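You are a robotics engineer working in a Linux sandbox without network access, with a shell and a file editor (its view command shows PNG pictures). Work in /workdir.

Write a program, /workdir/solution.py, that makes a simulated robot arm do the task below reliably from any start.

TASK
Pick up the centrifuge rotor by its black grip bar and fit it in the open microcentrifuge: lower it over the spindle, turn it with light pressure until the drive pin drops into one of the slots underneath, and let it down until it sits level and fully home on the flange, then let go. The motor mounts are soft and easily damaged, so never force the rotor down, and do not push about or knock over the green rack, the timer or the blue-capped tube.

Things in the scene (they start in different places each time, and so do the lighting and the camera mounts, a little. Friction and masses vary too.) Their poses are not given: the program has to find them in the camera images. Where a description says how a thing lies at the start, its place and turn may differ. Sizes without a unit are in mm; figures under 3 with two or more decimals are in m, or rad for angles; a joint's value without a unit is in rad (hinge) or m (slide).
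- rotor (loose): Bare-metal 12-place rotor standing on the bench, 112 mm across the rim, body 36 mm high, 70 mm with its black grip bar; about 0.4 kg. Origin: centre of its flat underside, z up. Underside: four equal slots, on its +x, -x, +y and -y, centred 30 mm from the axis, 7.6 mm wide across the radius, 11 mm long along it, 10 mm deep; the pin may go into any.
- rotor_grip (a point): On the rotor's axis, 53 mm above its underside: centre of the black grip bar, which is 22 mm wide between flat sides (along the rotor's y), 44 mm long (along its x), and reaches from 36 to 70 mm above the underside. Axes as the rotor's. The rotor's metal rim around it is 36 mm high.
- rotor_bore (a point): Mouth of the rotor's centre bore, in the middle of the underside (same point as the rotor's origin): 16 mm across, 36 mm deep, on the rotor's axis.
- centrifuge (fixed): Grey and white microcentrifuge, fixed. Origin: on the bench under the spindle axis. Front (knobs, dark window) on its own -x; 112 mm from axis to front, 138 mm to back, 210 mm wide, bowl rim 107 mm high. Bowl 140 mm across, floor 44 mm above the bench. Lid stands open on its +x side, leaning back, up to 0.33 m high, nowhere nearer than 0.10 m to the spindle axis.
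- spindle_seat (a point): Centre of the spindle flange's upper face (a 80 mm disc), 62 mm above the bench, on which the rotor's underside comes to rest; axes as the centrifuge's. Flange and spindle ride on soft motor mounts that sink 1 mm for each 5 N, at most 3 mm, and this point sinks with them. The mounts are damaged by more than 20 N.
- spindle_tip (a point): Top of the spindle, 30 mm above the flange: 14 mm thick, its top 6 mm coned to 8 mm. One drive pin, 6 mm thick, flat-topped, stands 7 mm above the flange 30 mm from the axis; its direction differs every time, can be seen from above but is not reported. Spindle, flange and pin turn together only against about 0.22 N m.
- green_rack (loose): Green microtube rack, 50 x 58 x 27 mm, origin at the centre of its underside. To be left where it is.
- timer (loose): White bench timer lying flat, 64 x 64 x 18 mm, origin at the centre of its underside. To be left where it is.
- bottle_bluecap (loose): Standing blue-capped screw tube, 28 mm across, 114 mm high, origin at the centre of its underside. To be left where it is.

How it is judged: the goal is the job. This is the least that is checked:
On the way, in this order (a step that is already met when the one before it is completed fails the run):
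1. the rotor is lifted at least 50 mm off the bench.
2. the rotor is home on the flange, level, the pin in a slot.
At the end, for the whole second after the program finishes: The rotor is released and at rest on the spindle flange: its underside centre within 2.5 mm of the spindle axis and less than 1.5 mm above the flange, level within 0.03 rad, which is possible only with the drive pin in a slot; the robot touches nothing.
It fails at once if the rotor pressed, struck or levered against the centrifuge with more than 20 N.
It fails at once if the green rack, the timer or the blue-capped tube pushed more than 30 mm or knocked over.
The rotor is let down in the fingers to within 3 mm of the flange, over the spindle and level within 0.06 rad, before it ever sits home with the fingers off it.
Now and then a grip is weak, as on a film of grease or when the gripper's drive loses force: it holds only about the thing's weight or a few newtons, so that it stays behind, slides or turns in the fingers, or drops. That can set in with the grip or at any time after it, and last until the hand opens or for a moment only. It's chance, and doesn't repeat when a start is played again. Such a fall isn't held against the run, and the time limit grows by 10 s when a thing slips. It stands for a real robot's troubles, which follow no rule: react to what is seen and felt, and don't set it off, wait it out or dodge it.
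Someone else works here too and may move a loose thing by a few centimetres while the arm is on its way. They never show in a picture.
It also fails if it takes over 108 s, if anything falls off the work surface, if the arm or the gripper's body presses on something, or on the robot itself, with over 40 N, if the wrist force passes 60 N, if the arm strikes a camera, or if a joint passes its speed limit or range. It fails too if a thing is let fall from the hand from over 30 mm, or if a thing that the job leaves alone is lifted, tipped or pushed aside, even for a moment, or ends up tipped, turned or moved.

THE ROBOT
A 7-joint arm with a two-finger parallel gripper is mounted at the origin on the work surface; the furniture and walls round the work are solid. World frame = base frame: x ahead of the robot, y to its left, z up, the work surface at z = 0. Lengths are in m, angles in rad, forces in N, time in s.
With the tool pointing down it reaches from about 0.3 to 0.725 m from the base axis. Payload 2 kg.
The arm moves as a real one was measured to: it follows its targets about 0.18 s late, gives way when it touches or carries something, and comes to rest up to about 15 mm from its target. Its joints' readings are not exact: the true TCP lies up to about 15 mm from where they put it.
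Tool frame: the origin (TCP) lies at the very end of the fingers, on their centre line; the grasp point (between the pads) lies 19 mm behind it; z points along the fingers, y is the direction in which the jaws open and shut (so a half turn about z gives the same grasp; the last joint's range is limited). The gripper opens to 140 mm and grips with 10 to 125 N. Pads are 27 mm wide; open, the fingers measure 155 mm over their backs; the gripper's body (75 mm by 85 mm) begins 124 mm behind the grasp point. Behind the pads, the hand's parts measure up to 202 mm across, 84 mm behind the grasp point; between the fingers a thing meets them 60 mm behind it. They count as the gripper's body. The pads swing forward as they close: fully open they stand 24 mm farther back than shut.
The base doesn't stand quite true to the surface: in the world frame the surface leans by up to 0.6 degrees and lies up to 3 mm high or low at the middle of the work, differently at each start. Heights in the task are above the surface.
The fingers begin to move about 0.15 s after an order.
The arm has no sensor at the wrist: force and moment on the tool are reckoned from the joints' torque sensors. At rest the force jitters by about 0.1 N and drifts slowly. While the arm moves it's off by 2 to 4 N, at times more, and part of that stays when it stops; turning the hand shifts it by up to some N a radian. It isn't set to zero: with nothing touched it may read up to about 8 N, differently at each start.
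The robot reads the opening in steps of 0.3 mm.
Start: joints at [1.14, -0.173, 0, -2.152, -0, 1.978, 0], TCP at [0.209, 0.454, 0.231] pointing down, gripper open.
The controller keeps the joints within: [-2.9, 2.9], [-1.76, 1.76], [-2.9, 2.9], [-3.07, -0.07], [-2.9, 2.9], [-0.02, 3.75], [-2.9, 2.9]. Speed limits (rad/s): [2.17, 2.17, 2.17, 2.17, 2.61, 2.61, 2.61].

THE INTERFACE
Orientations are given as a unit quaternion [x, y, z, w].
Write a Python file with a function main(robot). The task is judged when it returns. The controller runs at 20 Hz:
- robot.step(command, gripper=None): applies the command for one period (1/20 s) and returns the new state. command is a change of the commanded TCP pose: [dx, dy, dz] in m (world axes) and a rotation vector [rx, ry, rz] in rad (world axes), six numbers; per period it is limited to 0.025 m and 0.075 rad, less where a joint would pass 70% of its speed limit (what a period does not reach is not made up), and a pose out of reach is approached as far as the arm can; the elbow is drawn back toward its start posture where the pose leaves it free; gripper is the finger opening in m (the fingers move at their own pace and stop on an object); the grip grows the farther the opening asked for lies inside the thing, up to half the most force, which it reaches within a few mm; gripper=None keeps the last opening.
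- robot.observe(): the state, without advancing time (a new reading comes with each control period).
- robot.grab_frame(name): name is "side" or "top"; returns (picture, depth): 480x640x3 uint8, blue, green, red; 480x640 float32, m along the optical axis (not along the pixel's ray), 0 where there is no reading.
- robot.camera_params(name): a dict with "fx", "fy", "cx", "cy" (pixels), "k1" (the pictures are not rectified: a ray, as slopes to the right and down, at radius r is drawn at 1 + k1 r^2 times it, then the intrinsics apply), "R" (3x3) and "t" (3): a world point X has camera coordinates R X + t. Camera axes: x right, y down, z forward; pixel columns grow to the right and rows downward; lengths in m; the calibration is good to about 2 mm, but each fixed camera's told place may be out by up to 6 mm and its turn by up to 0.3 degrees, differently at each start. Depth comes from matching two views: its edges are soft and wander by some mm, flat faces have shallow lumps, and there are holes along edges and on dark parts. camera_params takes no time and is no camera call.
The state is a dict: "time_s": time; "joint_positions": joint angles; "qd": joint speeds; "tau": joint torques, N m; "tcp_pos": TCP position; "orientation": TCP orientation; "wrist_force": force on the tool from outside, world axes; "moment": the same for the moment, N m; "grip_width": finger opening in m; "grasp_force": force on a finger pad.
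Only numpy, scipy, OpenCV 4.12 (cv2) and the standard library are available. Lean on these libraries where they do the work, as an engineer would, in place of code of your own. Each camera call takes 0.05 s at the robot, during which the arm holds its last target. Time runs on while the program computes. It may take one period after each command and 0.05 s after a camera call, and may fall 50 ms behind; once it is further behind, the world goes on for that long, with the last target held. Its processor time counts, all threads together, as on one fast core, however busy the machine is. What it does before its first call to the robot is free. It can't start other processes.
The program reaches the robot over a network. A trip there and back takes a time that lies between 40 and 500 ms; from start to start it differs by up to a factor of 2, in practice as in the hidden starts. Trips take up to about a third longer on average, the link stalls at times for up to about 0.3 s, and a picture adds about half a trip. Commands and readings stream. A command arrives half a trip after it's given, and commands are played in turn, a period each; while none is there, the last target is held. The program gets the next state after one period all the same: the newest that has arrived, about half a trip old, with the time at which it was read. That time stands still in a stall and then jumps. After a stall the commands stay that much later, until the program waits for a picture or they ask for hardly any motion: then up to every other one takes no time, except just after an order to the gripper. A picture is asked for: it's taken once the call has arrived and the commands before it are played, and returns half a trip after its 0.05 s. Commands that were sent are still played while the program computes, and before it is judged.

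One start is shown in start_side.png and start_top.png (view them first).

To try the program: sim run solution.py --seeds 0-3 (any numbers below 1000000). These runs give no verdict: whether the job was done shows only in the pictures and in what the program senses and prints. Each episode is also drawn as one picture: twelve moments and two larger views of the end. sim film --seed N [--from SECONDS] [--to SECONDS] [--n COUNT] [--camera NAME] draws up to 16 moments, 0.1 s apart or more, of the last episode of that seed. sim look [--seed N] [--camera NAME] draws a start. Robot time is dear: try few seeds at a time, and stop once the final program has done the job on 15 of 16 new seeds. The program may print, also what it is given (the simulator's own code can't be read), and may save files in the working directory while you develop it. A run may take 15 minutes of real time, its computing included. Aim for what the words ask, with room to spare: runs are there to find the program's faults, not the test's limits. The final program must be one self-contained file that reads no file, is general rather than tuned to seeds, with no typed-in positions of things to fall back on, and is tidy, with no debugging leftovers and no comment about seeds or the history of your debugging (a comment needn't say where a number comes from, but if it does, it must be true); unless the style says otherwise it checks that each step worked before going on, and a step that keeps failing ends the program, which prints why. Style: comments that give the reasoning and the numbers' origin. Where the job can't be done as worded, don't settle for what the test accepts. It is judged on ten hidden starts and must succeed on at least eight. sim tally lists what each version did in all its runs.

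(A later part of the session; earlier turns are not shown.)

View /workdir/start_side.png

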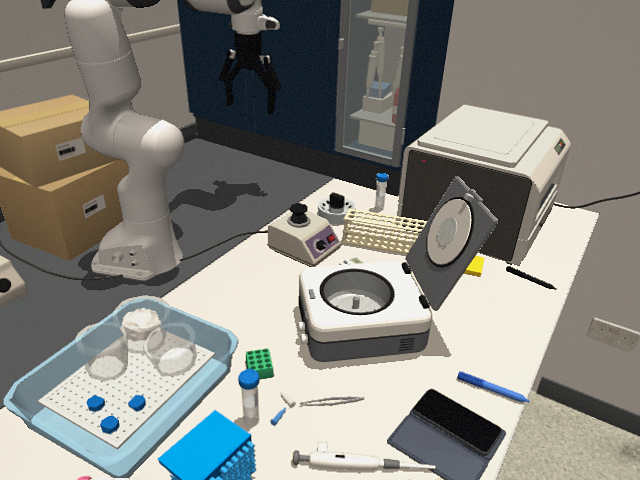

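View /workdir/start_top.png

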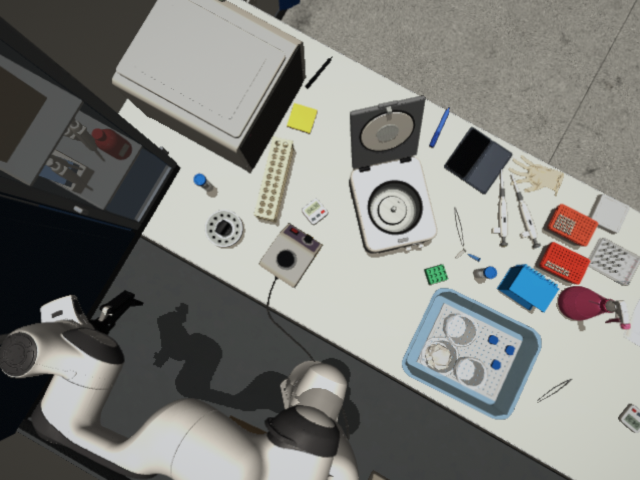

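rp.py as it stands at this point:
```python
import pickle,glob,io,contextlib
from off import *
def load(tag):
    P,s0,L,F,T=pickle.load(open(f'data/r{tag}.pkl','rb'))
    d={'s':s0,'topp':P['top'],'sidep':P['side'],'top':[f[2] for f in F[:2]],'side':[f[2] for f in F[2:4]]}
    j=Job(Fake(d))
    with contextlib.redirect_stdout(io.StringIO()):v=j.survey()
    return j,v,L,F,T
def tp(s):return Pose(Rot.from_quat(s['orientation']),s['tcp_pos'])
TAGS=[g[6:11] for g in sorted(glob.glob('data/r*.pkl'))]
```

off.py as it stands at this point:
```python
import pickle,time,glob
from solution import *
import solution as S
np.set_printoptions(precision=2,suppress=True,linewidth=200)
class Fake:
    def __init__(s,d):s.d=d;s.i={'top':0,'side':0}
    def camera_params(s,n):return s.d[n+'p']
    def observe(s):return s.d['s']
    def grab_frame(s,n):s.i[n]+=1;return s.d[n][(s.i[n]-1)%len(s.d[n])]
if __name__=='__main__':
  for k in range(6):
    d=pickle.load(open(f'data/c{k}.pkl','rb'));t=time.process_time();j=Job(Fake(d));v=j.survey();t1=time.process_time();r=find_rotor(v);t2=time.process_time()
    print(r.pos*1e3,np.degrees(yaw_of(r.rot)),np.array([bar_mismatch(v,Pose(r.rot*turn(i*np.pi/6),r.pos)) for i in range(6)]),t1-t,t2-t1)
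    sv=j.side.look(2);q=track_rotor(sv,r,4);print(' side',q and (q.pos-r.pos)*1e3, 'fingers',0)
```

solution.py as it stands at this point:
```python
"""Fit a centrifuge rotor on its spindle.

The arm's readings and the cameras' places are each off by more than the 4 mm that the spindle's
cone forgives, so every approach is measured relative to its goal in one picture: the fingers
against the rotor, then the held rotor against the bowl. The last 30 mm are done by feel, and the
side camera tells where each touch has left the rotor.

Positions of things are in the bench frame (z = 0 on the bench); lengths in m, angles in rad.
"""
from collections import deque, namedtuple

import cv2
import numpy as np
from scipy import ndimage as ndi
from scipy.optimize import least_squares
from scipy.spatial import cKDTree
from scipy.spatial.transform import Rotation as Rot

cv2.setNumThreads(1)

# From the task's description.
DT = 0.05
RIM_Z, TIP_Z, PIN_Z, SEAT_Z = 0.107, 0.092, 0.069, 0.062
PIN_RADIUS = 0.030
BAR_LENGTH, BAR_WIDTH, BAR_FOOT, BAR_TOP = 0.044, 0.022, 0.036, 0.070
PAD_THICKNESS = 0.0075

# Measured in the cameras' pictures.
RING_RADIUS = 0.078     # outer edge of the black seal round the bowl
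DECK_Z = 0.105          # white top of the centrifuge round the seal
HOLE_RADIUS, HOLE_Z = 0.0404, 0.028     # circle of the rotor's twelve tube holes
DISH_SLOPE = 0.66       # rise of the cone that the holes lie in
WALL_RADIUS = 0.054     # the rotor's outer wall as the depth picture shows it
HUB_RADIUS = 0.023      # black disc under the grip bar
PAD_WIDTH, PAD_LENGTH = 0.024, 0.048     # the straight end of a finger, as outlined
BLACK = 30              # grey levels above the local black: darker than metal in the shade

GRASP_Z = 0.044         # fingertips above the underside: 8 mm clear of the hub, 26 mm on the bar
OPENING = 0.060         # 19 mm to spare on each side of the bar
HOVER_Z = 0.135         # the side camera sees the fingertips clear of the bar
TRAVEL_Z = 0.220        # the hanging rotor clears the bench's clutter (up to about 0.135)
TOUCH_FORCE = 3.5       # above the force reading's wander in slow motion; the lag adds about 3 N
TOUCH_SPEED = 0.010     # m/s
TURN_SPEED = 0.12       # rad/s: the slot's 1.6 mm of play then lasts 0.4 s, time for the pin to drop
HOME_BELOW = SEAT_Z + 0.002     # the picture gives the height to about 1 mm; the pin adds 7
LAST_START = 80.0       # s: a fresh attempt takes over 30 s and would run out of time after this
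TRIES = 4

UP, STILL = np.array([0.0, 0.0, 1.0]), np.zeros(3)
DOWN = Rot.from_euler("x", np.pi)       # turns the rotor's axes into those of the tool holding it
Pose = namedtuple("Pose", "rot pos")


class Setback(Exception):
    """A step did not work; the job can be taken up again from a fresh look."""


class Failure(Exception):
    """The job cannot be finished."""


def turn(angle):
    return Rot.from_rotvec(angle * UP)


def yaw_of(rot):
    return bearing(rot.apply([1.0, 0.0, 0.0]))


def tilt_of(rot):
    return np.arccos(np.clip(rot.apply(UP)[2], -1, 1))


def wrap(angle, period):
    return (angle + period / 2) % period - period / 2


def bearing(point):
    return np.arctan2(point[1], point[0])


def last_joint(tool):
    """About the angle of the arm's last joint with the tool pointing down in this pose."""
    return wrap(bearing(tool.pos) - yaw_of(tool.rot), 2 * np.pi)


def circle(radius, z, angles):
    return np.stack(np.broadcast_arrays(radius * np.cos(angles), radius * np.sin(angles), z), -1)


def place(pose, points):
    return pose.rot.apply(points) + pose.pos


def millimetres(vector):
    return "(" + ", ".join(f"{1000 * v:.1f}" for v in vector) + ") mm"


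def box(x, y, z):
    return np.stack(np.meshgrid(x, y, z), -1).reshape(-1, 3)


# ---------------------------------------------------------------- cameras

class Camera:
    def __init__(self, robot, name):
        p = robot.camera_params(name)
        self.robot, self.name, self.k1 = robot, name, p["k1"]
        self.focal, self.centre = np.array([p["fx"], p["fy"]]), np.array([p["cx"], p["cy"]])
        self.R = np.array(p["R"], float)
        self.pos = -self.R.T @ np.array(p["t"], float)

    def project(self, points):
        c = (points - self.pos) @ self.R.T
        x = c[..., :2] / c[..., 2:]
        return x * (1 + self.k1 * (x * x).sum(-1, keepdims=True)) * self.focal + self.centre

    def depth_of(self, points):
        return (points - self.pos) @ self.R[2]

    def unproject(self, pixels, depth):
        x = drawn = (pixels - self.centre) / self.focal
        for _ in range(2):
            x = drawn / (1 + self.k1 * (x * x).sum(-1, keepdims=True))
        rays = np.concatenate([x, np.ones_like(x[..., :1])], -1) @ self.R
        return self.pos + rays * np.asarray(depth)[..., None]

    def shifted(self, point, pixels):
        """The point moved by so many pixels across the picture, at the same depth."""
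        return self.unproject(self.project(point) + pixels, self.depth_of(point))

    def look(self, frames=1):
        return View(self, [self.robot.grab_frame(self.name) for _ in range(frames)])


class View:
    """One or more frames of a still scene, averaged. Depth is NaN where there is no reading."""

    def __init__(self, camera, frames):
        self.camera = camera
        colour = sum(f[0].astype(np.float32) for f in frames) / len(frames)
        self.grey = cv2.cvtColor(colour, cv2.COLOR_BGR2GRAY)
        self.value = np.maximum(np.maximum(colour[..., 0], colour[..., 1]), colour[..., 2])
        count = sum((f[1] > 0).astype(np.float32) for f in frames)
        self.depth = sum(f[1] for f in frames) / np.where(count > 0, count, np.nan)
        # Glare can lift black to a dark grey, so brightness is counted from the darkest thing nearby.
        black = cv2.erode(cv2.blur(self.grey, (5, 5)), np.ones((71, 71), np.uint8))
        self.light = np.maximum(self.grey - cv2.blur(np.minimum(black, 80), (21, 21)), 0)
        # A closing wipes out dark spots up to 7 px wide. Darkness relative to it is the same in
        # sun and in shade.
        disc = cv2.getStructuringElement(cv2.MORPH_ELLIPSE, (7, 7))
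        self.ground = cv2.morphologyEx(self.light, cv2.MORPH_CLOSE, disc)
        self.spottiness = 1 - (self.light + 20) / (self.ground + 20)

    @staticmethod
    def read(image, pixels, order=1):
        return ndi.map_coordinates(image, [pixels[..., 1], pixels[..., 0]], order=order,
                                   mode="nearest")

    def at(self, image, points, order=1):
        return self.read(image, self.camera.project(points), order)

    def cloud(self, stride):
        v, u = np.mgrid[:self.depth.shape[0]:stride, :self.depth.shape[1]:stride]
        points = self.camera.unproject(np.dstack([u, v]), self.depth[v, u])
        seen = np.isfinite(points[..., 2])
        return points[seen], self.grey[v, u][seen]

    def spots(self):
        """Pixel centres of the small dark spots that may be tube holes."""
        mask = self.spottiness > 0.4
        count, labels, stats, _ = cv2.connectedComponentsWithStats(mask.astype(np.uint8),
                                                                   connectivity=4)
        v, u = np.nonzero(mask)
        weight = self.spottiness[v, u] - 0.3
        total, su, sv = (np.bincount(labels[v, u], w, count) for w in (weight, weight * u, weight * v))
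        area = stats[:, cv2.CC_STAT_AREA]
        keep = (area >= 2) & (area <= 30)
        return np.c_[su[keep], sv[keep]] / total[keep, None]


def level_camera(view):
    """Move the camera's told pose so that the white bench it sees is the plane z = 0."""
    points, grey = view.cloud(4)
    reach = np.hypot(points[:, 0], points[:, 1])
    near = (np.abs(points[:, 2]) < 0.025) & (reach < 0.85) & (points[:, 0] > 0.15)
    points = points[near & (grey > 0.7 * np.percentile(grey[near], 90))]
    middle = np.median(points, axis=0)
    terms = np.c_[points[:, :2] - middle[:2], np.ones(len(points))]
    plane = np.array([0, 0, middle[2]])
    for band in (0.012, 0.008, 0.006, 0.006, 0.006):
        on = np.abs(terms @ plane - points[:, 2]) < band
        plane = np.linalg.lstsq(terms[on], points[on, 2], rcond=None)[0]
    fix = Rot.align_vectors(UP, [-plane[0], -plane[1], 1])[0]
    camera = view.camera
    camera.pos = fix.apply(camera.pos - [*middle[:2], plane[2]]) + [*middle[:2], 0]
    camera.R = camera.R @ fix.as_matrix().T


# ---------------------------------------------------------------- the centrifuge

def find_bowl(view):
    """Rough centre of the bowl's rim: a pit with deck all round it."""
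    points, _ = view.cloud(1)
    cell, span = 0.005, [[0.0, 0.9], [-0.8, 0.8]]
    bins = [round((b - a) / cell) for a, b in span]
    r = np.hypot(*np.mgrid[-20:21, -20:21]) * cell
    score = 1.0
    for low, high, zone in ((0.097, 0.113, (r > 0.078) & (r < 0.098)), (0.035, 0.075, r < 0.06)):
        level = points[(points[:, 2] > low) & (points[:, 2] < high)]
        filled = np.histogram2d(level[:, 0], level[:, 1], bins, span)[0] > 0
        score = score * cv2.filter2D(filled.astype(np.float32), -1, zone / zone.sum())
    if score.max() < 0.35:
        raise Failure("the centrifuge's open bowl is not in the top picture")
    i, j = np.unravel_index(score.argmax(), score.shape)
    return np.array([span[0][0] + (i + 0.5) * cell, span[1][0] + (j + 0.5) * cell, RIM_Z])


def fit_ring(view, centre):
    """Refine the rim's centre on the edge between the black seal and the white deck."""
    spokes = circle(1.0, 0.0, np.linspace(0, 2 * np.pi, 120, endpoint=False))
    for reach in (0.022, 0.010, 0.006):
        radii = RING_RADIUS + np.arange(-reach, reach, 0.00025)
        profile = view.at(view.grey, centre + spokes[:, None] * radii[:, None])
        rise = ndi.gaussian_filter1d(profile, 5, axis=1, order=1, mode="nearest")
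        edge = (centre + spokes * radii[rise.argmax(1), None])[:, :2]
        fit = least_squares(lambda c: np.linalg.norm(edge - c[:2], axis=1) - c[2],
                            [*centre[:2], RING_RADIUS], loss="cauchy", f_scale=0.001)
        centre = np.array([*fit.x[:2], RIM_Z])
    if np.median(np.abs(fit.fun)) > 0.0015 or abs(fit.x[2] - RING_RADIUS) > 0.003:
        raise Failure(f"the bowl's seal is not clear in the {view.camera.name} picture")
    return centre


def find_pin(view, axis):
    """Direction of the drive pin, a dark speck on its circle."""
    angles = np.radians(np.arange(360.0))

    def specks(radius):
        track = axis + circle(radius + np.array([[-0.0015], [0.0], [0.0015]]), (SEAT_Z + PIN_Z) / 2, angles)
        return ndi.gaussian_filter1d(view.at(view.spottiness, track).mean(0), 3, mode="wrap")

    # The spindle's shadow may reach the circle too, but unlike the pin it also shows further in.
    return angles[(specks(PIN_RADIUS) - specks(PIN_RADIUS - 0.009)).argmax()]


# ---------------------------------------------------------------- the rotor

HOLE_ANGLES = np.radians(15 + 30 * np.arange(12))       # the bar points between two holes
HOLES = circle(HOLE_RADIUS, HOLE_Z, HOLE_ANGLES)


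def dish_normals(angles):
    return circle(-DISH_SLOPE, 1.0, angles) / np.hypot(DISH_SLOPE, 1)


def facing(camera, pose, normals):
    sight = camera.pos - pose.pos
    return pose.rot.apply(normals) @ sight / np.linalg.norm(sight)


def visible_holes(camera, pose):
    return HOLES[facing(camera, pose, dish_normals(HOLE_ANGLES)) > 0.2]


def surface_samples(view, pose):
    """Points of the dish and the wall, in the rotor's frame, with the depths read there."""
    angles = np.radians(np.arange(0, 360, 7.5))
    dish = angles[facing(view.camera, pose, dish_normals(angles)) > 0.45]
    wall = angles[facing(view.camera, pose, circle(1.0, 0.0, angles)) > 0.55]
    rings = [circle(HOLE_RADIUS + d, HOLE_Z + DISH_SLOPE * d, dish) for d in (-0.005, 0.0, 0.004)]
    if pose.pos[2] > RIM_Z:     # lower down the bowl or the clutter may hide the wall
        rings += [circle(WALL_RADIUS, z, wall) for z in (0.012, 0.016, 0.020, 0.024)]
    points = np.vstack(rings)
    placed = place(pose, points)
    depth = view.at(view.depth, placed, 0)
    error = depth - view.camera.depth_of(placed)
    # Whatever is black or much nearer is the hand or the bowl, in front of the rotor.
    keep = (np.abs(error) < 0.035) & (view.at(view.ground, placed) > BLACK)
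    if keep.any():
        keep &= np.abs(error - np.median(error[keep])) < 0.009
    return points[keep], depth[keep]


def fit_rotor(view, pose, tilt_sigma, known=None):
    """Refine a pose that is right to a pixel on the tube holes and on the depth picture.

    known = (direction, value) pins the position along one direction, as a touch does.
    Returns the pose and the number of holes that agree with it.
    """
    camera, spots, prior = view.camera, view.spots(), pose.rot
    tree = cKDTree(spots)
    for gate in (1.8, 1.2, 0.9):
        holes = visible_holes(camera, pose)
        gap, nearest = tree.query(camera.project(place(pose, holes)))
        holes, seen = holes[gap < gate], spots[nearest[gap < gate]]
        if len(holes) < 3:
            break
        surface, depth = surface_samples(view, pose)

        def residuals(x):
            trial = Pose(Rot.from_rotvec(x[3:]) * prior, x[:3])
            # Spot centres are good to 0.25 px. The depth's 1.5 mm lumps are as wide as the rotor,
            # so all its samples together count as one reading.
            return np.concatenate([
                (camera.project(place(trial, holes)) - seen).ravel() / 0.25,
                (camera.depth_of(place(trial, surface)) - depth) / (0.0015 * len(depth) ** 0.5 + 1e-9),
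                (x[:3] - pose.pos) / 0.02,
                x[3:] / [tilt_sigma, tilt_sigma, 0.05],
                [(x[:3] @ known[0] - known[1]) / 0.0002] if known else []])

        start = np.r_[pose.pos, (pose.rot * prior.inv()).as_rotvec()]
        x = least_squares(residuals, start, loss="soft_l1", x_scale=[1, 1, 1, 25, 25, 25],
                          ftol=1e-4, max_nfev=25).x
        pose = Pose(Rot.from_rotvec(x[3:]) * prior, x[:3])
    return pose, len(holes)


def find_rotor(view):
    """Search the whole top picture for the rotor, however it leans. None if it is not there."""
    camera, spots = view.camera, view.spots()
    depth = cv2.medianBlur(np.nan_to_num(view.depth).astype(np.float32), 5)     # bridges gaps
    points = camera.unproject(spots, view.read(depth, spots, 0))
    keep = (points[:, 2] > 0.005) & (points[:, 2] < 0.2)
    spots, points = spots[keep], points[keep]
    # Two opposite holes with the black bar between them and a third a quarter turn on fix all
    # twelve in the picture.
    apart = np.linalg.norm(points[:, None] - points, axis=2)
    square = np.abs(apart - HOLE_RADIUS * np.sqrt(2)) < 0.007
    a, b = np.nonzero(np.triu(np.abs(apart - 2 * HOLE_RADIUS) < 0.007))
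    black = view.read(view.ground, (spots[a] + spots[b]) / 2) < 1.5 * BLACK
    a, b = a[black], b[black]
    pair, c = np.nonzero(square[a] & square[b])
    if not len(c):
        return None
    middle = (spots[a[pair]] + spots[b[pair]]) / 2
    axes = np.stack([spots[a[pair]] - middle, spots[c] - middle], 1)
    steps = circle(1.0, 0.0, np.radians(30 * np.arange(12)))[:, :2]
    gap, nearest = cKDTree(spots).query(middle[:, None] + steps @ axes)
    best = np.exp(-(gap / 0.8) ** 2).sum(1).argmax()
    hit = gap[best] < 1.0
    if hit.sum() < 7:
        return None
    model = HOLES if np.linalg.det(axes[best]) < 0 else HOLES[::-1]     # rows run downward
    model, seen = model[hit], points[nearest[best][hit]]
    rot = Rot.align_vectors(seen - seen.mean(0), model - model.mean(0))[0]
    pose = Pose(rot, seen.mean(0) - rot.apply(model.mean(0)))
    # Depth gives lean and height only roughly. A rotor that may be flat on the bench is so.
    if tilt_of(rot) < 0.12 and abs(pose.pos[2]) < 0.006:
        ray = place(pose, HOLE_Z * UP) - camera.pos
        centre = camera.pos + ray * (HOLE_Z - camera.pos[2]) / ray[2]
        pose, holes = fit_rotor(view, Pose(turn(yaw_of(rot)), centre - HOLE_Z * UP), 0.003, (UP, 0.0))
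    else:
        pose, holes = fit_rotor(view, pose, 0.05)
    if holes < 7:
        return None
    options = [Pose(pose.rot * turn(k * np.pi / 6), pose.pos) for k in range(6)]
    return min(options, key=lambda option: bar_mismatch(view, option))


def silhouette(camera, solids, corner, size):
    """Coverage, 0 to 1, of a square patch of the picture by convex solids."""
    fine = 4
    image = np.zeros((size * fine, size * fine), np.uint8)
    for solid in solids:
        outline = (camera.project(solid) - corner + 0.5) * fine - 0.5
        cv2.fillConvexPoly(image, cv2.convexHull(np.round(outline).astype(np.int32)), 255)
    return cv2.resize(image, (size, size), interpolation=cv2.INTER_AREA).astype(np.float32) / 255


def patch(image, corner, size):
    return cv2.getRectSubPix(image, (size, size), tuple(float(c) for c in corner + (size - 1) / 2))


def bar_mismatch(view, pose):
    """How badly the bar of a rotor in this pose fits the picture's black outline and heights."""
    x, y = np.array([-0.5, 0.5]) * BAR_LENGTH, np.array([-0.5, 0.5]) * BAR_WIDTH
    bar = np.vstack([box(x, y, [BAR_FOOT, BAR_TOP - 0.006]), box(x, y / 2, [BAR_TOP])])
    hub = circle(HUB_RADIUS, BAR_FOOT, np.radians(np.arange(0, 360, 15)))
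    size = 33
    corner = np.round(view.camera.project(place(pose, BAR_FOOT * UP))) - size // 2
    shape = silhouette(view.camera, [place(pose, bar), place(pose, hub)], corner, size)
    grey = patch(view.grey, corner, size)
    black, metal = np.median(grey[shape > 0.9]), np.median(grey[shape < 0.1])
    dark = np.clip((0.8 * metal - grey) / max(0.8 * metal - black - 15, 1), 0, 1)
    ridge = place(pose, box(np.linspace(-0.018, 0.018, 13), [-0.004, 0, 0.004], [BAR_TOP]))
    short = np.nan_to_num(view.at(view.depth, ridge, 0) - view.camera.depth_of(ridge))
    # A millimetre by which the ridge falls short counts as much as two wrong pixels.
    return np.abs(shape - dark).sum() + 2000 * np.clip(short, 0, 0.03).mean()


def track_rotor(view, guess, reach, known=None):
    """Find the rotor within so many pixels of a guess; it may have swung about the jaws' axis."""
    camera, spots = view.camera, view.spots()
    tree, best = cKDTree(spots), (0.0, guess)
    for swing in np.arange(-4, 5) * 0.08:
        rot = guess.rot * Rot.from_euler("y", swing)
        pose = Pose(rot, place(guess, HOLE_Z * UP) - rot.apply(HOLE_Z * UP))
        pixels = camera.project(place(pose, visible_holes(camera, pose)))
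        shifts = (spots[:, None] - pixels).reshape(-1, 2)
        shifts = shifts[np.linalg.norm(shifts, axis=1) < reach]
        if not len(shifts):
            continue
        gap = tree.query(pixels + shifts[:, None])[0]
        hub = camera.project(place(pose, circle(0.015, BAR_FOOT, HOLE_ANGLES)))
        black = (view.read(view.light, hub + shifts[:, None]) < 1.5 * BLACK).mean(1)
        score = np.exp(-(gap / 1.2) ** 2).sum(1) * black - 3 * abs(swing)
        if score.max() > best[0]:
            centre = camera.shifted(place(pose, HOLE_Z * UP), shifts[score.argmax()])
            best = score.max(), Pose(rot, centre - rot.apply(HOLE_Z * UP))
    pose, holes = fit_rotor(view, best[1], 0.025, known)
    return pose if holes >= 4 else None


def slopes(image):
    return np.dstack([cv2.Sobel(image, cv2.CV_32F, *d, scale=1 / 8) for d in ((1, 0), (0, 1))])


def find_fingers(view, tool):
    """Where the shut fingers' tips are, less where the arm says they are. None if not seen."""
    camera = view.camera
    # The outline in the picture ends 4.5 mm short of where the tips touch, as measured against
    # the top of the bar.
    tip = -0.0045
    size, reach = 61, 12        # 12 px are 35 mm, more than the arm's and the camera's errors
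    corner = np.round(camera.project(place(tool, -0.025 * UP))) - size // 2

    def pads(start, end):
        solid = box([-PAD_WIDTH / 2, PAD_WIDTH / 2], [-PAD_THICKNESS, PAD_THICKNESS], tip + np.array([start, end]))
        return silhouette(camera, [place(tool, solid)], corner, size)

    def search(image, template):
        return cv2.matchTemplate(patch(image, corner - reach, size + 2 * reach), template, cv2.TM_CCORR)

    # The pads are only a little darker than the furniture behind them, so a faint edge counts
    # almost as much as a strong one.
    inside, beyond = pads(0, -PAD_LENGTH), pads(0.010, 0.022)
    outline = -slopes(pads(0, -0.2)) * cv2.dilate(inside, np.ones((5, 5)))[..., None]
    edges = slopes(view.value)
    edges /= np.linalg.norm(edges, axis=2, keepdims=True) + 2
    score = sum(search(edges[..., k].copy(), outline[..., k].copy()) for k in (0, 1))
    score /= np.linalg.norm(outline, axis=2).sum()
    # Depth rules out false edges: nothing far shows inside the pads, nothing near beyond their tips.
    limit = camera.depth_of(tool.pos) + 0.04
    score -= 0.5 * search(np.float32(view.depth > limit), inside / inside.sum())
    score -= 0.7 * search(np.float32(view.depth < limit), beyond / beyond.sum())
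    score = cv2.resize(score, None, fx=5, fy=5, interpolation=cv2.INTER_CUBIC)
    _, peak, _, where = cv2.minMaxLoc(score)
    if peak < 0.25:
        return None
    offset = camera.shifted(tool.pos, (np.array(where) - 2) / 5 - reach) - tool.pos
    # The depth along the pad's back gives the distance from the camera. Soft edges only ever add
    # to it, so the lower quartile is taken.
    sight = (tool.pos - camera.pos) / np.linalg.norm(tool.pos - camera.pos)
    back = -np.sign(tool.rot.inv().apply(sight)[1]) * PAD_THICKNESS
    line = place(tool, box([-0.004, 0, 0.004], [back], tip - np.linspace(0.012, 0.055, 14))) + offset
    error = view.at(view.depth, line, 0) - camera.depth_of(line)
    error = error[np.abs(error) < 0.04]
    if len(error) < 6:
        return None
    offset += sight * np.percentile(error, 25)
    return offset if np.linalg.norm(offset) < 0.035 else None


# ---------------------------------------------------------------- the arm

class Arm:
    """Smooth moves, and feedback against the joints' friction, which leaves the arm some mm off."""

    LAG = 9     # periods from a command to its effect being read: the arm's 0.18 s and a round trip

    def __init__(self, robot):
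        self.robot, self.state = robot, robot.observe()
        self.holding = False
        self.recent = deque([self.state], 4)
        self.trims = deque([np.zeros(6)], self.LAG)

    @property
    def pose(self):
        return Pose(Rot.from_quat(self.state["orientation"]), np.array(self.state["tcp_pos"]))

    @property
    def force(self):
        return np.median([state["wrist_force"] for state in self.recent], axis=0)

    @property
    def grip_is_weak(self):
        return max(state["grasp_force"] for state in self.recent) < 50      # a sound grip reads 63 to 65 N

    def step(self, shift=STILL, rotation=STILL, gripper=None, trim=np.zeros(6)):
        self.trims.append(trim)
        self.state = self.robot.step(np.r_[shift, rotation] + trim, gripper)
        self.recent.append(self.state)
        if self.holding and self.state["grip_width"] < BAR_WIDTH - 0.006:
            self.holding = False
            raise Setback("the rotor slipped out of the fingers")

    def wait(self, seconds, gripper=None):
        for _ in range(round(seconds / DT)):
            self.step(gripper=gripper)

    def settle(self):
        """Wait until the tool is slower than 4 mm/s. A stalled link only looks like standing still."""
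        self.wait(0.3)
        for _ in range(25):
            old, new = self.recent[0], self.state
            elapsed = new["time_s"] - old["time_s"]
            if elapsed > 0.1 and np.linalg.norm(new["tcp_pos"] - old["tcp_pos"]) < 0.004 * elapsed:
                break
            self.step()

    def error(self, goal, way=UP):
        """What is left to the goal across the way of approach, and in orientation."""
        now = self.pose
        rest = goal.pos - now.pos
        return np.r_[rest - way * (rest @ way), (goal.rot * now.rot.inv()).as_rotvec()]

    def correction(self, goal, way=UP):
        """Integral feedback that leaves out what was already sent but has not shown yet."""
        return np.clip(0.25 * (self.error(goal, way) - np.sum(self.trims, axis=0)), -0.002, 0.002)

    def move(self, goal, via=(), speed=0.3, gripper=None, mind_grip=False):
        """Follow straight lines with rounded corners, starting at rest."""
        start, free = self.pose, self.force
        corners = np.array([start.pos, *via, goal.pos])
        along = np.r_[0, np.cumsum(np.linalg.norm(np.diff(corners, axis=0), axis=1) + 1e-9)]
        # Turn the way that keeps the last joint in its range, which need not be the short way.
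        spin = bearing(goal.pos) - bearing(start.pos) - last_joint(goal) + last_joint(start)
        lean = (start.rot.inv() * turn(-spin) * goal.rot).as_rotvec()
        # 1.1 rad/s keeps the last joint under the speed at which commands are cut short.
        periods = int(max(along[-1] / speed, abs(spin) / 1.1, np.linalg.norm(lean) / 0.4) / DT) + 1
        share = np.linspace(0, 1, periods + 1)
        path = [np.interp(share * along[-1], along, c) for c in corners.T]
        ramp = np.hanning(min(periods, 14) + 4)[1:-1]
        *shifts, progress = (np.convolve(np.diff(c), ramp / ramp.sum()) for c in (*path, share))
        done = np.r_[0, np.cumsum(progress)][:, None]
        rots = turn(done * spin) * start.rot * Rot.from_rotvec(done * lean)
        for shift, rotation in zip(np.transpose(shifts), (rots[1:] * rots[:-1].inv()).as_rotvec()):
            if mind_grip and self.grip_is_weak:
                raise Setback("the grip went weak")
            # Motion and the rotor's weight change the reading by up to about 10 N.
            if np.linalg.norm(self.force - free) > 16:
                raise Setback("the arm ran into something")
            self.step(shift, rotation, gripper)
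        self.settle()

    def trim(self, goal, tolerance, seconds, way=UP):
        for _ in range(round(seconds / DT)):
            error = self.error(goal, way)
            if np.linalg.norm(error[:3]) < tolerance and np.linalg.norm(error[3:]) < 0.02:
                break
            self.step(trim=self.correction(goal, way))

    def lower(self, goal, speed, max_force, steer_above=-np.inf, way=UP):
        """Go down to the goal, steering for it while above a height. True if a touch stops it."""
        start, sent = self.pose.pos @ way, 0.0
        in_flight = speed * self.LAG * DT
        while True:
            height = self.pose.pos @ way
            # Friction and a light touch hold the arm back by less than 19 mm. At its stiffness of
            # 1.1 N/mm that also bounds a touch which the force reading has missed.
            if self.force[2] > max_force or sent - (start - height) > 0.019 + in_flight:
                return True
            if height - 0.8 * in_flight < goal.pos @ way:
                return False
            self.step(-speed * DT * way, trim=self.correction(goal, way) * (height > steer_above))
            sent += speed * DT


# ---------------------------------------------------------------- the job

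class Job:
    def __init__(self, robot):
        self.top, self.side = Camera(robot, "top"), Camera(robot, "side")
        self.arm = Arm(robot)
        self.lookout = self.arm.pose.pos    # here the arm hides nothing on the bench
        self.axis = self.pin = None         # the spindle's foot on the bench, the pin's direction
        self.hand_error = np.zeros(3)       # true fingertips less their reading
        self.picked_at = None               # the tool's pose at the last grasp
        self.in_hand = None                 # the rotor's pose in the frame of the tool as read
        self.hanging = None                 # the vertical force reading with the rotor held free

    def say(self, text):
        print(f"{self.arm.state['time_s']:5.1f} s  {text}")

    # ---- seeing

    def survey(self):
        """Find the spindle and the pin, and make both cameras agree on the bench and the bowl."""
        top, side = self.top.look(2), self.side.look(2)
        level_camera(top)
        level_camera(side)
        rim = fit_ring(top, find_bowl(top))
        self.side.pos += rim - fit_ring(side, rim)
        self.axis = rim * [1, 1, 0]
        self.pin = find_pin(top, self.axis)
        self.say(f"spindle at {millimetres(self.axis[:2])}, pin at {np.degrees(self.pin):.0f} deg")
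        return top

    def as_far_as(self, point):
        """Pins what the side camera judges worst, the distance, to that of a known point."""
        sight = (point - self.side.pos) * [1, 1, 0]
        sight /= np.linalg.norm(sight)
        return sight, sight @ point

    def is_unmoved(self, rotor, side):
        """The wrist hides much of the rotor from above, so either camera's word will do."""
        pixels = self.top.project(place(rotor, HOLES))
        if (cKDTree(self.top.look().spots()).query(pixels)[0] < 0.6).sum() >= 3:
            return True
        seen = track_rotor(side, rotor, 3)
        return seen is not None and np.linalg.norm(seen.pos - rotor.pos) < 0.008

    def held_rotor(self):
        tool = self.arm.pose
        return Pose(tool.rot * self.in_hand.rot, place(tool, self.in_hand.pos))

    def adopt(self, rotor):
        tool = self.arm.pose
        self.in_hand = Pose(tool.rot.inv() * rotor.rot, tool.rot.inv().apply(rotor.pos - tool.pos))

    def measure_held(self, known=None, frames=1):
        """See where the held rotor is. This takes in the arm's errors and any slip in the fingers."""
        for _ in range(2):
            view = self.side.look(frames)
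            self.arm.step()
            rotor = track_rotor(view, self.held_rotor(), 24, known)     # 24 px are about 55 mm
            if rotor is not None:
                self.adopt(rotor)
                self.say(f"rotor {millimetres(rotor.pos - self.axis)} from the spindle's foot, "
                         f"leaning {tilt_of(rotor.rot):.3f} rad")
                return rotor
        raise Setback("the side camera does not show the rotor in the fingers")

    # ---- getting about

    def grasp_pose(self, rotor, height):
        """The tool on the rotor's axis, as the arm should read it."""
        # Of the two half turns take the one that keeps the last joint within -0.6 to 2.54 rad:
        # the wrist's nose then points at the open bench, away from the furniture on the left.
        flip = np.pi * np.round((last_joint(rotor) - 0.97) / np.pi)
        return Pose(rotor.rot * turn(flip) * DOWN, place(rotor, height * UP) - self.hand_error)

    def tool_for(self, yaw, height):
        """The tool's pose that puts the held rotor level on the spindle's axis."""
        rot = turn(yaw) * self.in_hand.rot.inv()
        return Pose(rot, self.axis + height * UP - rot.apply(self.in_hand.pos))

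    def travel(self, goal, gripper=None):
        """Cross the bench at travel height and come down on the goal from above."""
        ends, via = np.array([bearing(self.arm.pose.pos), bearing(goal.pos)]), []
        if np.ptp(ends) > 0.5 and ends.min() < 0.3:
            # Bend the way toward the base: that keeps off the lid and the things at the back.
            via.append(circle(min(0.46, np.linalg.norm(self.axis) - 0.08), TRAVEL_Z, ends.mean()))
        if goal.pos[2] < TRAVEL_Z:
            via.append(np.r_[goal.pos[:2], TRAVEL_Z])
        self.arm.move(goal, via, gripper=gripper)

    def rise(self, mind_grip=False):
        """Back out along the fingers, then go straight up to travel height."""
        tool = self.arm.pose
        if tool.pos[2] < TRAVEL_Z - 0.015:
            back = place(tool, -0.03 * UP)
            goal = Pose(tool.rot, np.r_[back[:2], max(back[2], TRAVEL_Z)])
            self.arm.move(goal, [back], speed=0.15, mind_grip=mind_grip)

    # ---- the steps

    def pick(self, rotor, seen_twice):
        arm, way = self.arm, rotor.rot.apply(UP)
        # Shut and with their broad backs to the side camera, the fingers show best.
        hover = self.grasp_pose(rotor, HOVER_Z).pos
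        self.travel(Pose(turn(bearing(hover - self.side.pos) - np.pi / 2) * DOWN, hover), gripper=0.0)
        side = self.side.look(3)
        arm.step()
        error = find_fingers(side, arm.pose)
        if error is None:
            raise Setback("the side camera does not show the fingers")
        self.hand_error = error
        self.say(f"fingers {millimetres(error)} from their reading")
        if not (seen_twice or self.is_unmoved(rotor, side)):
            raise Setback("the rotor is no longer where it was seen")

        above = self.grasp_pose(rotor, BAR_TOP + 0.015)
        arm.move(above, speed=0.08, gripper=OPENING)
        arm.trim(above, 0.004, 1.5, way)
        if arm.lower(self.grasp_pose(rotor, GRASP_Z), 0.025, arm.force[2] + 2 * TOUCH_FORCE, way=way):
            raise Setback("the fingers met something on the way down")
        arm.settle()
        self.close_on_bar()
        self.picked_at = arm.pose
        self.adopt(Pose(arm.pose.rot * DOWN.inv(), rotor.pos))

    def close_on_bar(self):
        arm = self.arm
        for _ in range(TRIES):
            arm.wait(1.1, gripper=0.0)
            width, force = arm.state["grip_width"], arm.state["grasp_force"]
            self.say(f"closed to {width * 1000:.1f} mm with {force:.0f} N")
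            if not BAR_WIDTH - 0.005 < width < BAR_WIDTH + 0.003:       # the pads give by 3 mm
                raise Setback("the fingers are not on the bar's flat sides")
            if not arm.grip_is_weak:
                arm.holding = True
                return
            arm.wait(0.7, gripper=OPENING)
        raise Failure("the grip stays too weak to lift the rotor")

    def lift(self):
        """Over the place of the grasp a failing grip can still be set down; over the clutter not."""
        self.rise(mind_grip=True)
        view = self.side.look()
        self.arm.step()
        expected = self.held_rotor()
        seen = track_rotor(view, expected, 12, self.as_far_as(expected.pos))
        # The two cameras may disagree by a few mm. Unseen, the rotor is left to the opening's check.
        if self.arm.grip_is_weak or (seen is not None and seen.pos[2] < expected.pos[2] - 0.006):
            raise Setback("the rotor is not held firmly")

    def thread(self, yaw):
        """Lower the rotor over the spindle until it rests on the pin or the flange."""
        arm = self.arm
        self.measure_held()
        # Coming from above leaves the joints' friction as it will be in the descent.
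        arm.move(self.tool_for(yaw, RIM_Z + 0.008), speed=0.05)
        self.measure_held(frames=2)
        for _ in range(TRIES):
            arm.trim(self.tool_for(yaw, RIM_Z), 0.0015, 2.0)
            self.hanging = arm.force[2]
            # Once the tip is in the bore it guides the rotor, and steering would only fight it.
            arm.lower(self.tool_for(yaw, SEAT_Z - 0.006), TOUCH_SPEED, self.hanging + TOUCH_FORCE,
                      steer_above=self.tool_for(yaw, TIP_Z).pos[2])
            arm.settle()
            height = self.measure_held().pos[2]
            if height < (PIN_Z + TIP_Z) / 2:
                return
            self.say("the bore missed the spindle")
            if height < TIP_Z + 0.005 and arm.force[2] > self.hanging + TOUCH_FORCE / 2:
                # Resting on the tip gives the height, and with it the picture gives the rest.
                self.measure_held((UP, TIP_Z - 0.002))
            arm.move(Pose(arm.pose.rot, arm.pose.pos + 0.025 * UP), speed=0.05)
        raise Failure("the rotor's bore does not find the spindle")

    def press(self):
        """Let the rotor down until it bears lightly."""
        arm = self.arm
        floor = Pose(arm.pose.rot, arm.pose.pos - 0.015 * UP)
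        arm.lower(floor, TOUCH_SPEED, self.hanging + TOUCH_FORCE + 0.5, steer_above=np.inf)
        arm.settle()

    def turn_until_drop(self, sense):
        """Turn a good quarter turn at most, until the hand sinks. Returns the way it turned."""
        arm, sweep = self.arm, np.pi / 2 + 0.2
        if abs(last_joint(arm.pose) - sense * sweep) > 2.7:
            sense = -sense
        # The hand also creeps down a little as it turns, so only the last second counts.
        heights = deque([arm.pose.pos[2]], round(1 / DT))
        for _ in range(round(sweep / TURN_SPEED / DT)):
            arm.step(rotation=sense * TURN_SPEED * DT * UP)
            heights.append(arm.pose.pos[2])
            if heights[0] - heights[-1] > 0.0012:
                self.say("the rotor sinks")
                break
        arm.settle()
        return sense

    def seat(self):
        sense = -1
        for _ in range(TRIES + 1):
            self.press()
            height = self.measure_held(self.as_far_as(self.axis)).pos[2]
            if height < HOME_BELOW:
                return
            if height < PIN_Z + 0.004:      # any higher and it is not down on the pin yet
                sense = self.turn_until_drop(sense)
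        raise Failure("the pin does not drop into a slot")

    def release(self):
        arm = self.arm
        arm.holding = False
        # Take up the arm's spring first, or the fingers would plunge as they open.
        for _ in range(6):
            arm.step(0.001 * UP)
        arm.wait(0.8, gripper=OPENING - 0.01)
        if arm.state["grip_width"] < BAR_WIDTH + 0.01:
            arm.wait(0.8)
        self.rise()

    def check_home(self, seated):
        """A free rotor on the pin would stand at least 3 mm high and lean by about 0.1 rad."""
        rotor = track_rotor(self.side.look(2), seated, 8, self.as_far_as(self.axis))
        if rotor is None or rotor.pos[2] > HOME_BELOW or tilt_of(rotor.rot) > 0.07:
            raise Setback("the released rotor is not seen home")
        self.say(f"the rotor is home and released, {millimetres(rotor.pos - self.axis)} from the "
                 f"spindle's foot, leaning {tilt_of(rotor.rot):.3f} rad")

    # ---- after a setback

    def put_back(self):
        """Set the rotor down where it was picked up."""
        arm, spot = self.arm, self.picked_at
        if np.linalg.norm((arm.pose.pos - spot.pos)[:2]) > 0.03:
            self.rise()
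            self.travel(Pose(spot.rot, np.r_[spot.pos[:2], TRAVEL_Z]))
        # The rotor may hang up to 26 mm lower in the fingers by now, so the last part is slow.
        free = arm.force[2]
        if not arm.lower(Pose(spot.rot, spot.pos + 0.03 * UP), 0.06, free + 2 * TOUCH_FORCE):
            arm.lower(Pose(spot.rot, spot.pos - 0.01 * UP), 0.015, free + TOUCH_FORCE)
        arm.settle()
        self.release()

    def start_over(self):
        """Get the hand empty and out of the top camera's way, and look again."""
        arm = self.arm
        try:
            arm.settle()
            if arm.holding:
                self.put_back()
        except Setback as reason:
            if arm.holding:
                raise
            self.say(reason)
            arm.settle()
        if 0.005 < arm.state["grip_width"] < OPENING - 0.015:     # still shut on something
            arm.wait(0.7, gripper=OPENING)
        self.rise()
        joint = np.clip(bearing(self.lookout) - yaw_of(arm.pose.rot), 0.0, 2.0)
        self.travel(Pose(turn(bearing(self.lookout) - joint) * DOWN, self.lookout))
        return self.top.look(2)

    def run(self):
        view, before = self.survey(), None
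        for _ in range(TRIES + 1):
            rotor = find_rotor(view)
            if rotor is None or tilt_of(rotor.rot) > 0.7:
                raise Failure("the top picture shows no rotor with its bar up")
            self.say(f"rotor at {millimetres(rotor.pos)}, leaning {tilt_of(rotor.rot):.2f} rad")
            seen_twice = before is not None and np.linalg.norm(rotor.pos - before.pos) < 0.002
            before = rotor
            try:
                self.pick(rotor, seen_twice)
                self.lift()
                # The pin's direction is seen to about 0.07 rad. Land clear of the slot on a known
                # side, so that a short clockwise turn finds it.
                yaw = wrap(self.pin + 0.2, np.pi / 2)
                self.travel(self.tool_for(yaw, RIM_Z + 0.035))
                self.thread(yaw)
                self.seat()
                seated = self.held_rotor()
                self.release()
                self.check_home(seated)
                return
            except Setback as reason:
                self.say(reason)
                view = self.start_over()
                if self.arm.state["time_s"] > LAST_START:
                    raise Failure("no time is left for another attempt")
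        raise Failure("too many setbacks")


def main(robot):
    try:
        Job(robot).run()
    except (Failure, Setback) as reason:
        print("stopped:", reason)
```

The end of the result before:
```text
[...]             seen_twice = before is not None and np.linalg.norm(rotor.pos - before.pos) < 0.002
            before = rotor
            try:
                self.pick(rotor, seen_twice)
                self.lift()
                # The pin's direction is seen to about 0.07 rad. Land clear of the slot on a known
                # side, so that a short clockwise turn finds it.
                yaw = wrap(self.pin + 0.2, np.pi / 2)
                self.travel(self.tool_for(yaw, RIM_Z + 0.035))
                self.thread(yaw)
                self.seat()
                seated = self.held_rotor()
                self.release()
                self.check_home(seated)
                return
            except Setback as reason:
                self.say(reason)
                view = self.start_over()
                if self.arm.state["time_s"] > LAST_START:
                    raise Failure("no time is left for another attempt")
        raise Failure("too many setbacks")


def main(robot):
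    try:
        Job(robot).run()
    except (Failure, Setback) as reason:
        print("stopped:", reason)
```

```bash
cd /workdir; python3 - <<'E'
from rp import *
for tag in TAGS:
    j,v,L,F,T=load(tag);P,_=v.cloud(1);k=(P[:,0]>.3)&(P[:,0]<.55)&(P[:,1]>-.05)&(P[:,1]<.2)&(P[:,2]<.3);print('clutter top',np.sort(P[k,2])[-40])
    z=[s['tcp_pos'][2] for c,g,s in L if s['grasp_force']>50 and -.02<s['tcp_pos'][1]<.15];print('tcp over it',min(z),j.axis)
E
python3 - <<'E'
s=open('solution.py').read()
s=s.replace('''cone forgives, so every approach is measured relative to its goal in one picture: the fingers
against the rotor, then the held rotor against the bowl. The last 30 mm are done by feel, and the
side camera tells where each touch has left the rotor.''','''cone forgives. So both cameras are first made to agree on the bench and the bowl, and the side
camera then checks each approach: the fingers above the rotor, and the held rotor above the bowl.
The last 30 mm are done by feel, and the side camera tells where each touch has left the rotor.''')
s=s.replace('''    for low, high, zone in ((0.097, 0.113, (r > 0.078) & (r < 0.098)), (0.035, 0.075, r < 0.06)):
''','''    deck = (DECK_Z - 0.008, DECK_Z + 0.008, (r > RING_RADIUS) & (r < RING_RADIUS + 0.02))
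    pit = (0.035, 0.075, r < 0.06)      # the bowl's floor and the flange
    for low, high, zone in (deck, pit):
''')
s=s.replace('''        track = axis + circle(radius + np.array([[-0.0015], [0.0], [0.0015]]), (SEAT_Z + PIN_Z) / 2, angles)
''','''        radii = radius + np.array([[-0.0015], [0.0], [0.0015]])
        track = axis + circle(radii, (SEAT_Z + PIN_Z) / 2, angles)
''')
s=s.replace('''[-PAD_THICKNESS, PAD_THICKNESS], tip + np.array([start, end]))''','''[-PAD_THICKNESS, PAD_THICKNESS],
                    [tip + start, tip + end])''')
s=s.replace('''        return max(state["grasp_force"] for state in self.recent) < 50      # a sound grip reads 63 to 65 N''','''        """A sound grip reads about 65 N."""
        return max(state["grasp_force"] for state in self.recent) < 50''')
s=s.replace('''            # Friction and a light touch hold the arm back by less than 19 mm. At its stiffness of
            # 1.1 N/mm that also bounds a touch which the force reading has missed.
''','''            # Friction and a light touch hold the arm back by less than 19 mm; if it lags by more,
            # it is blocked, whatever the force reads.
''')
s=s.replace("A rotor that may be flat on the bench is so.","If they fit a rotor flat on the bench, hold to that.")
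s=s.replace("Search the whole top picture for the rotor, however it leans.","Search the whole top picture for the rotor, upright or leaning.")
s=s.replace('''        self.rise(mind_grip=True)
        view''','''        if self.picked_at_centrifuge():     # there the spindle is the place to set it down anyway
            self.rise()
            return
        self.rise(mind_grip=True)
        view''')
s=s.replace('''    def lift(self):''','''    def picked_at_centrifuge(self):
        return np.linalg.norm((self.picked_at.pos - self.axis)[:2]) < 0.1

    def lift(self):''')
a=s.index("        # The rotor may hang up to 26");b=s.index("        arm.settle()\n        self.release()")
s=s[:a]+'''        # The rotor may hang up to 26 mm lower in the fingers by now, so the last part is slow; at
        # the centrifuge it also has to pass the rim and the spindle slowly.
        free, slow = arm.force[2], 0.075 if self.picked_at_centrifuge() else 0.03
        if not arm.lower(Pose(spot.rot, spot.pos + slow * UP), 0.06, free + 2 * TOUCH_FORCE):
            arm.lower(Pose(spot.rot, spot.pos - 0.01 * UP), TOUCH_SPEED, free + TOUCH_FORCE)
'''+s[b:]
s=s.replace("Unseen, the rotor is left to the opening's check.","If the rotor is not seen, the finger\n        # opening still shows that it is there.")
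s=s.replace('''        if arm.state["grip_width"] < BAR_WIDTH + 0.01:
            arm.wait(0.8)
''','''        if arm.state["grip_width"] < BAR_WIDTH + 0.01:      # the link may have stalled
            arm.wait(0.8)
        if arm.state["grip_width"] < BAR_WIDTH + 0.01:
            raise Failure("the fingers do not open")
''')
open('solution.py','w').write(s)
E
awk 'length>105{print FILENAME": "FNR}' solution.py; python3 off.py | head -3
```

```text
clutter top 0.12574980939143043
tcp over it 0.21868088323493656 [ 0.43 -0.18  0.  ]
clutter top 0.12379727341940794
tcp over it 0.21508630783442878 [ 0.46 -0.21  0.  ]
clutter top 0.12478473606841312
tcp over it 0.21757777846895593 [ 0.52 -0.17  0.  ]
clutter top 0.1250675037627229
tcp over it 0.21828299546197566 [ 0.46 -0.24  0.  ]
  0.0 s  spindle at (538.1, -292.2) mm, pin at 182 deg
[463.77 347.74  -0.01] 23.090489218944008 [110.39 121.61 146.42 156.17 143.29 121.4 ] 0.11382459300000014 0.0194705879999999
 side [ 0.85 -1.58  1.08] fingers 0
```

```bash
cd /workdir; sed -i 's/clutter (up to about 0.135)/clutter (about 0.125 high)/' solution.py; sim run solution.py --seeds 200-215 > final.log; grep -v -e drawn -e "spindle at" -e "fingers (" -e "sinks" final.log | awk '!/ s  rotor \(/' 
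```

```text
seed 200: ran (40.5 s)
  peaks (forces smoothed over 0.04 s; joint_speed as a share of its limit): {'wrist_N': 9.85, 'joint_speed': 0.62}
  printed:
      0.0 s  rotor at (539.9, 318.0, -0.0) mm, leaning 0.00 rad
     12.2 s  closed to 19.7 mm with 64 N
     38.2 s  the rotor is home and released, (-0.2, 0.1, 61.0) mm from the spindle's foot, leaning 0.016 rad
seed 201: ran (38.08 s, 0.07 s of it while the program computed)
  peaks (forces smoothed over 0.04 s; joint_speed as a share of its limit): {'wrist_N': 5.2, 'joint_speed': 0.37}
  printed:
      0.0 s  rotor at (563.4, 326.0, 0.0) mm, leaning 0.00 rad
     12.1 s  closed to 19.4 mm with 65 N
     36.2 s  the rotor is home and released, (0.1, 0.0, 61.9) mm from the spindle's foot, leaning 0.019 rad
seed 202: ran (35.48 s, 0.09 s of it while the program computed)
  peaks (forces smoothed over 0.04 s; joint_speed as a share of its limit): {'wrist_N': 5.76, 'joint_speed': 0.39}
  printed:
      0.0 s  rotor at (412.7, 224.4, -0.0) mm, leaning 0.00 rad
     10.4 s  closed to 19.1 mm with 65 N
     33.6 s  the rotor is home and released, (-0.0, 0.1, 60.9) mm from the spindle's foot, leaning 0.009 rad
seed 203: ran (44.67 s, 0.08 s of it while the program computed)
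  peaks (forces smoothed over 0.04 s; joint_speed as a share of its limit): {'wrist_N': 9.11, 'joint_speed': 0.4}; upsets: ['rotor was moved 23 mm at 3.0 s']
  printed:
      0.0 s  rotor at (438.6, 313.0, 0.0) mm, leaning 0.00 rad
      4.6 s  the rotor is no longer where it was seen
      8.9 s  rotor at (427.7, 332.9, -0.0) mm, leaning 0.00 rad
     19.0 s  closed to 19.7 mm with 64 N
     42.6 s  the rotor is home and released, (0.5, 0.1, 61.6) mm from the spindle's foot, leaning 0.014 rad
seed 204: ran (37.33 s, 0.08 s of it while the program computed)
  peaks (forces smoothed over 0.04 s; joint_speed as a share of its limit): {'wrist_N': 6.77, 'joint_speed': 0.39}
  printed:
      0.0 s  rotor at (409.1, 267.2, -0.0) mm, leaning 0.00 rad
     10.7 s  closed to 19.4 mm with 65 N
     35.2 s  the rotor is home and released, (0.1, -0.0, 61.6) mm from the spindle's foot, leaning 0.010 rad
seed 205: ran (44.85 s, 0.07 s of it while the program computed)
  peaks (forces smoothed over 0.04 s; joint_speed as a share of its limit): {'wrist_N': 6.08, 'joint_speed': 0.26}; upsets: ['rotor was moved 21 mm at 3.1 s']
  printed:
      0.0 s  rotor at (546.3, 272.5, -0.0) mm, leaning 0.00 rad
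      5.0 s  the rotor is no longer where it was seen
      9.6 s  rotor at (544.0, 251.4, 0.0) mm, leaning 0.00 rad
     18.9 s  closed to 19.1 mm with 65 N
     43.0 s  the rotor is home and released, (-0.6, 0.1, 61.5) mm from the spindle's foot, leaning 0.005 rad
seed 206: ran (43.86 s, 0.1 s of it while the program computed)
  peaks (forces smoothed over 0.04 s; joint_speed as a share of its limit): {'wrist_N': 7.59, 'joint_speed': 0.41}; upsets: ['rotor was moved 22 mm at 3.0 s']
  printed:
      0.0 s  rotor at (470.1, 261.0, -0.0) mm, leaning 0.00 rad
      4.5 s  the rotor is no longer where it was seen
      8.8 s  rotor at (462.0, 281.7, -0.0) mm, leaning 0.00 rad
     18.4 s  closed to 19.4 mm with 65 N
     42.0 s  the rotor is home and released, (0.0, 0.0, 61.4) mm from the spindle's foot, leaning 0.005 rad
seed 207: ran (42.84 s, 0.09 s of it while the program computed)
  peaks (forces smoothed over 0.04 s; joint_speed as a share of its limit): {'wrist_N': 5.86, 'joint_speed': 0.26}; upsets: ['rotor was moved 16 mm at 2.0 s']
  printed:
      0.0 s  rotor at (455.9, 357.4, -0.0) mm, leaning 0.00 rad
      4.0 s  the rotor is no longer where it was seen
      8.1 s  rotor at (472.3, 359.3, -0.0) mm, leaning 0.00 rad
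     17.2 s  closed to 19.1 mm with 65 N
     41.0 s  the rotor is home and released, (0.6, -0.0, 61.7) mm from the spindle's foot, leaning 0.005 rad
seed 208: ran (37.85 s, 0.07 s of it while the program computed)
  peaks (forces smoothed over 0.04 s; joint_speed as a share of its limit): {'wrist_N': 6.32, 'joint_speed': 0.39}
  printed:
      0.0 s  rotor at (589.0, 327.2, -0.0) mm, leaning 0.00 rad
     11.9 s  closed to 19.1 mm with 65 N
     36.0 s  the rotor is home and released, (-0.1, 0.0, 61.6) mm from the spindle's foot, leaning 0.023 rad
seed 209: ran (34.98 s, 0.07 s of it while the program computed)
  peaks (forces smoothed over 0.04 s; joint_speed as a share of its limit): {'wrist_N': 5.43, 'joint_speed': 0.59}
  printed:
      0.0 s  rotor at (458.2, 242.2, -0.0) mm, leaning 0.00 rad
     10.4 s  closed to 19.1 mm with 65 N
     33.0 s  the rotor is home and released, (0.3, -0.0, 61.7) mm from the spindle's foot, leaning 0.024 rad
seed 210: ran (46.41 s, 0.09 s of it while the program computed)
  peaks (forces smoothed over 0.04 s; joint_speed as a share of its limit): {'wrist_N': 5.28, 'joint_speed': 0.27}; upsets: ['rotor was moved 23 mm at 3.3 s']
  printed:
      0.0 s  rotor at (511.8, 339.0, 0.0) mm, leaning 0.00 rad
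      5.1 s  the rotor is no longer where it was seen
      9.8 s  rotor at (492.9, 326.6, 0.0) mm, leaning 0.00 rad
     20.6 s  closed to 19.7 mm with 64 N
     44.4 s  the rotor is home and released, (-0.2, 0.0, 60.9) mm from the spindle's foot, leaning 0.013 rad
seed 211: ran (107.94 s, 0.08 s of it while the program computed)
  peaks (forces smoothed over 0.04 s; joint_speed as a share of its limit): {'wrist_N': 5.73, 'joint_speed': 0.4}; upsets: ['rotor was moved 22 mm at 3.3 s']
  printed:
      0.0 s  rotor at (553.2, 277.7, -0.0) mm, leaning 0.00 rad
      5.1 s  the rotor is no longer where it was seen
      9.7 s  rotor at (573.8, 286.3, -0.0) mm, leaning 0.00 rad
     21.1 s  closed to 19.1 mm with 65 N
     39.7 s  the side camera does not show the rotor in the fingers
     58.2 s  rotor at (576.6, 285.7, -0.0) mm, leaning 0.00 rad
     69.4 s  closed to 19.4 mm with 65 N
     87.6 s  the side camera does not show the rotor in the fingers
    stopped: no time is left for another attempt
seed 212: ran (38.33 s, 0.09 s of it while the program computed)
  peaks (forces smoothed over 0.04 s; joint_speed as a share of its limit): {'wrist_N': 5.27, 'joint_speed': 0.36}
  printed:
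      0.0 s  rotor at (479.4, 290.4, -0.0) mm, leaning 0.00 rad
     10.9 s  closed to 19.7 mm with 64 N
     36.2 s  the rotor is home and released, (-0.2, 0.1, 60.9) mm from the spindle's foot, leaning 0.009 rad
seed 213: ran (35.33 s, 0.06 s of it while the program computed)
  peaks (forces smoothed over 0.04 s; joint_speed as a share of its limit): {'wrist_N': 8.19, 'joint_speed': 0.42}
  printed:
      0.0 s  rotor at (416.8, 223.8, 0.0) mm, leaning 0.00 rad
     10.5 s  closed to 19.1 mm with 65 N
     33.5 s  the rotor is home and released, (0.0, 0.0, 61.0) mm from the spindle's foot, leaning 0.006 rad
seed 214: stopped at 19.72 s: the arm or the gripper's body pressed on something with over 40 N (gripper body/arm wrist3 on glass_cabinet_c3) (19.72 s, 0.07 s of it while the program computed)
  peaks (forces smoothed over 0.04 s; joint_speed as a share of its limit): {'wrist_N': 40.94, 'joint_speed': 0.4}; upsets: ['rotor was moved 24 mm at 2.6 s']
  printed:
      0.0 s  rotor at (551.1, 356.7, 0.0) mm, leaning 0.00 rad
      5.6 s  the rotor is no longer where it was seen
     10.4 s  rotor at (565.1, 337.9, 0.0) mm, leaning 0.00 rad
seed 215: ran (48.7 s, 0.08 s of it while the program computed)
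  peaks (forces smoothed over 0.04 s; joint_speed as a share of its limit): {'wrist_N': 5.34, 'joint_speed': 0.59}; upsets: ['rotor was moved 25 mm at 2.9 s']
  printed:
      0.0 s  rotor at (459.8, 289.8, -0.0) mm, leaning 0.00 rad
      5.1 s  the rotor is no longer where it was seen
      9.6 s  rotor at (444.1, 308.8, 0.0) mm, leaning 0.00 rad
     21.2 s  closed to 19.4 mm with 65 N
     46.5 s  the rotor is home and released, (-0.1, -0.0, 61.4) mm from the spindle's foot, leaning 0.007 rad
16 run
```

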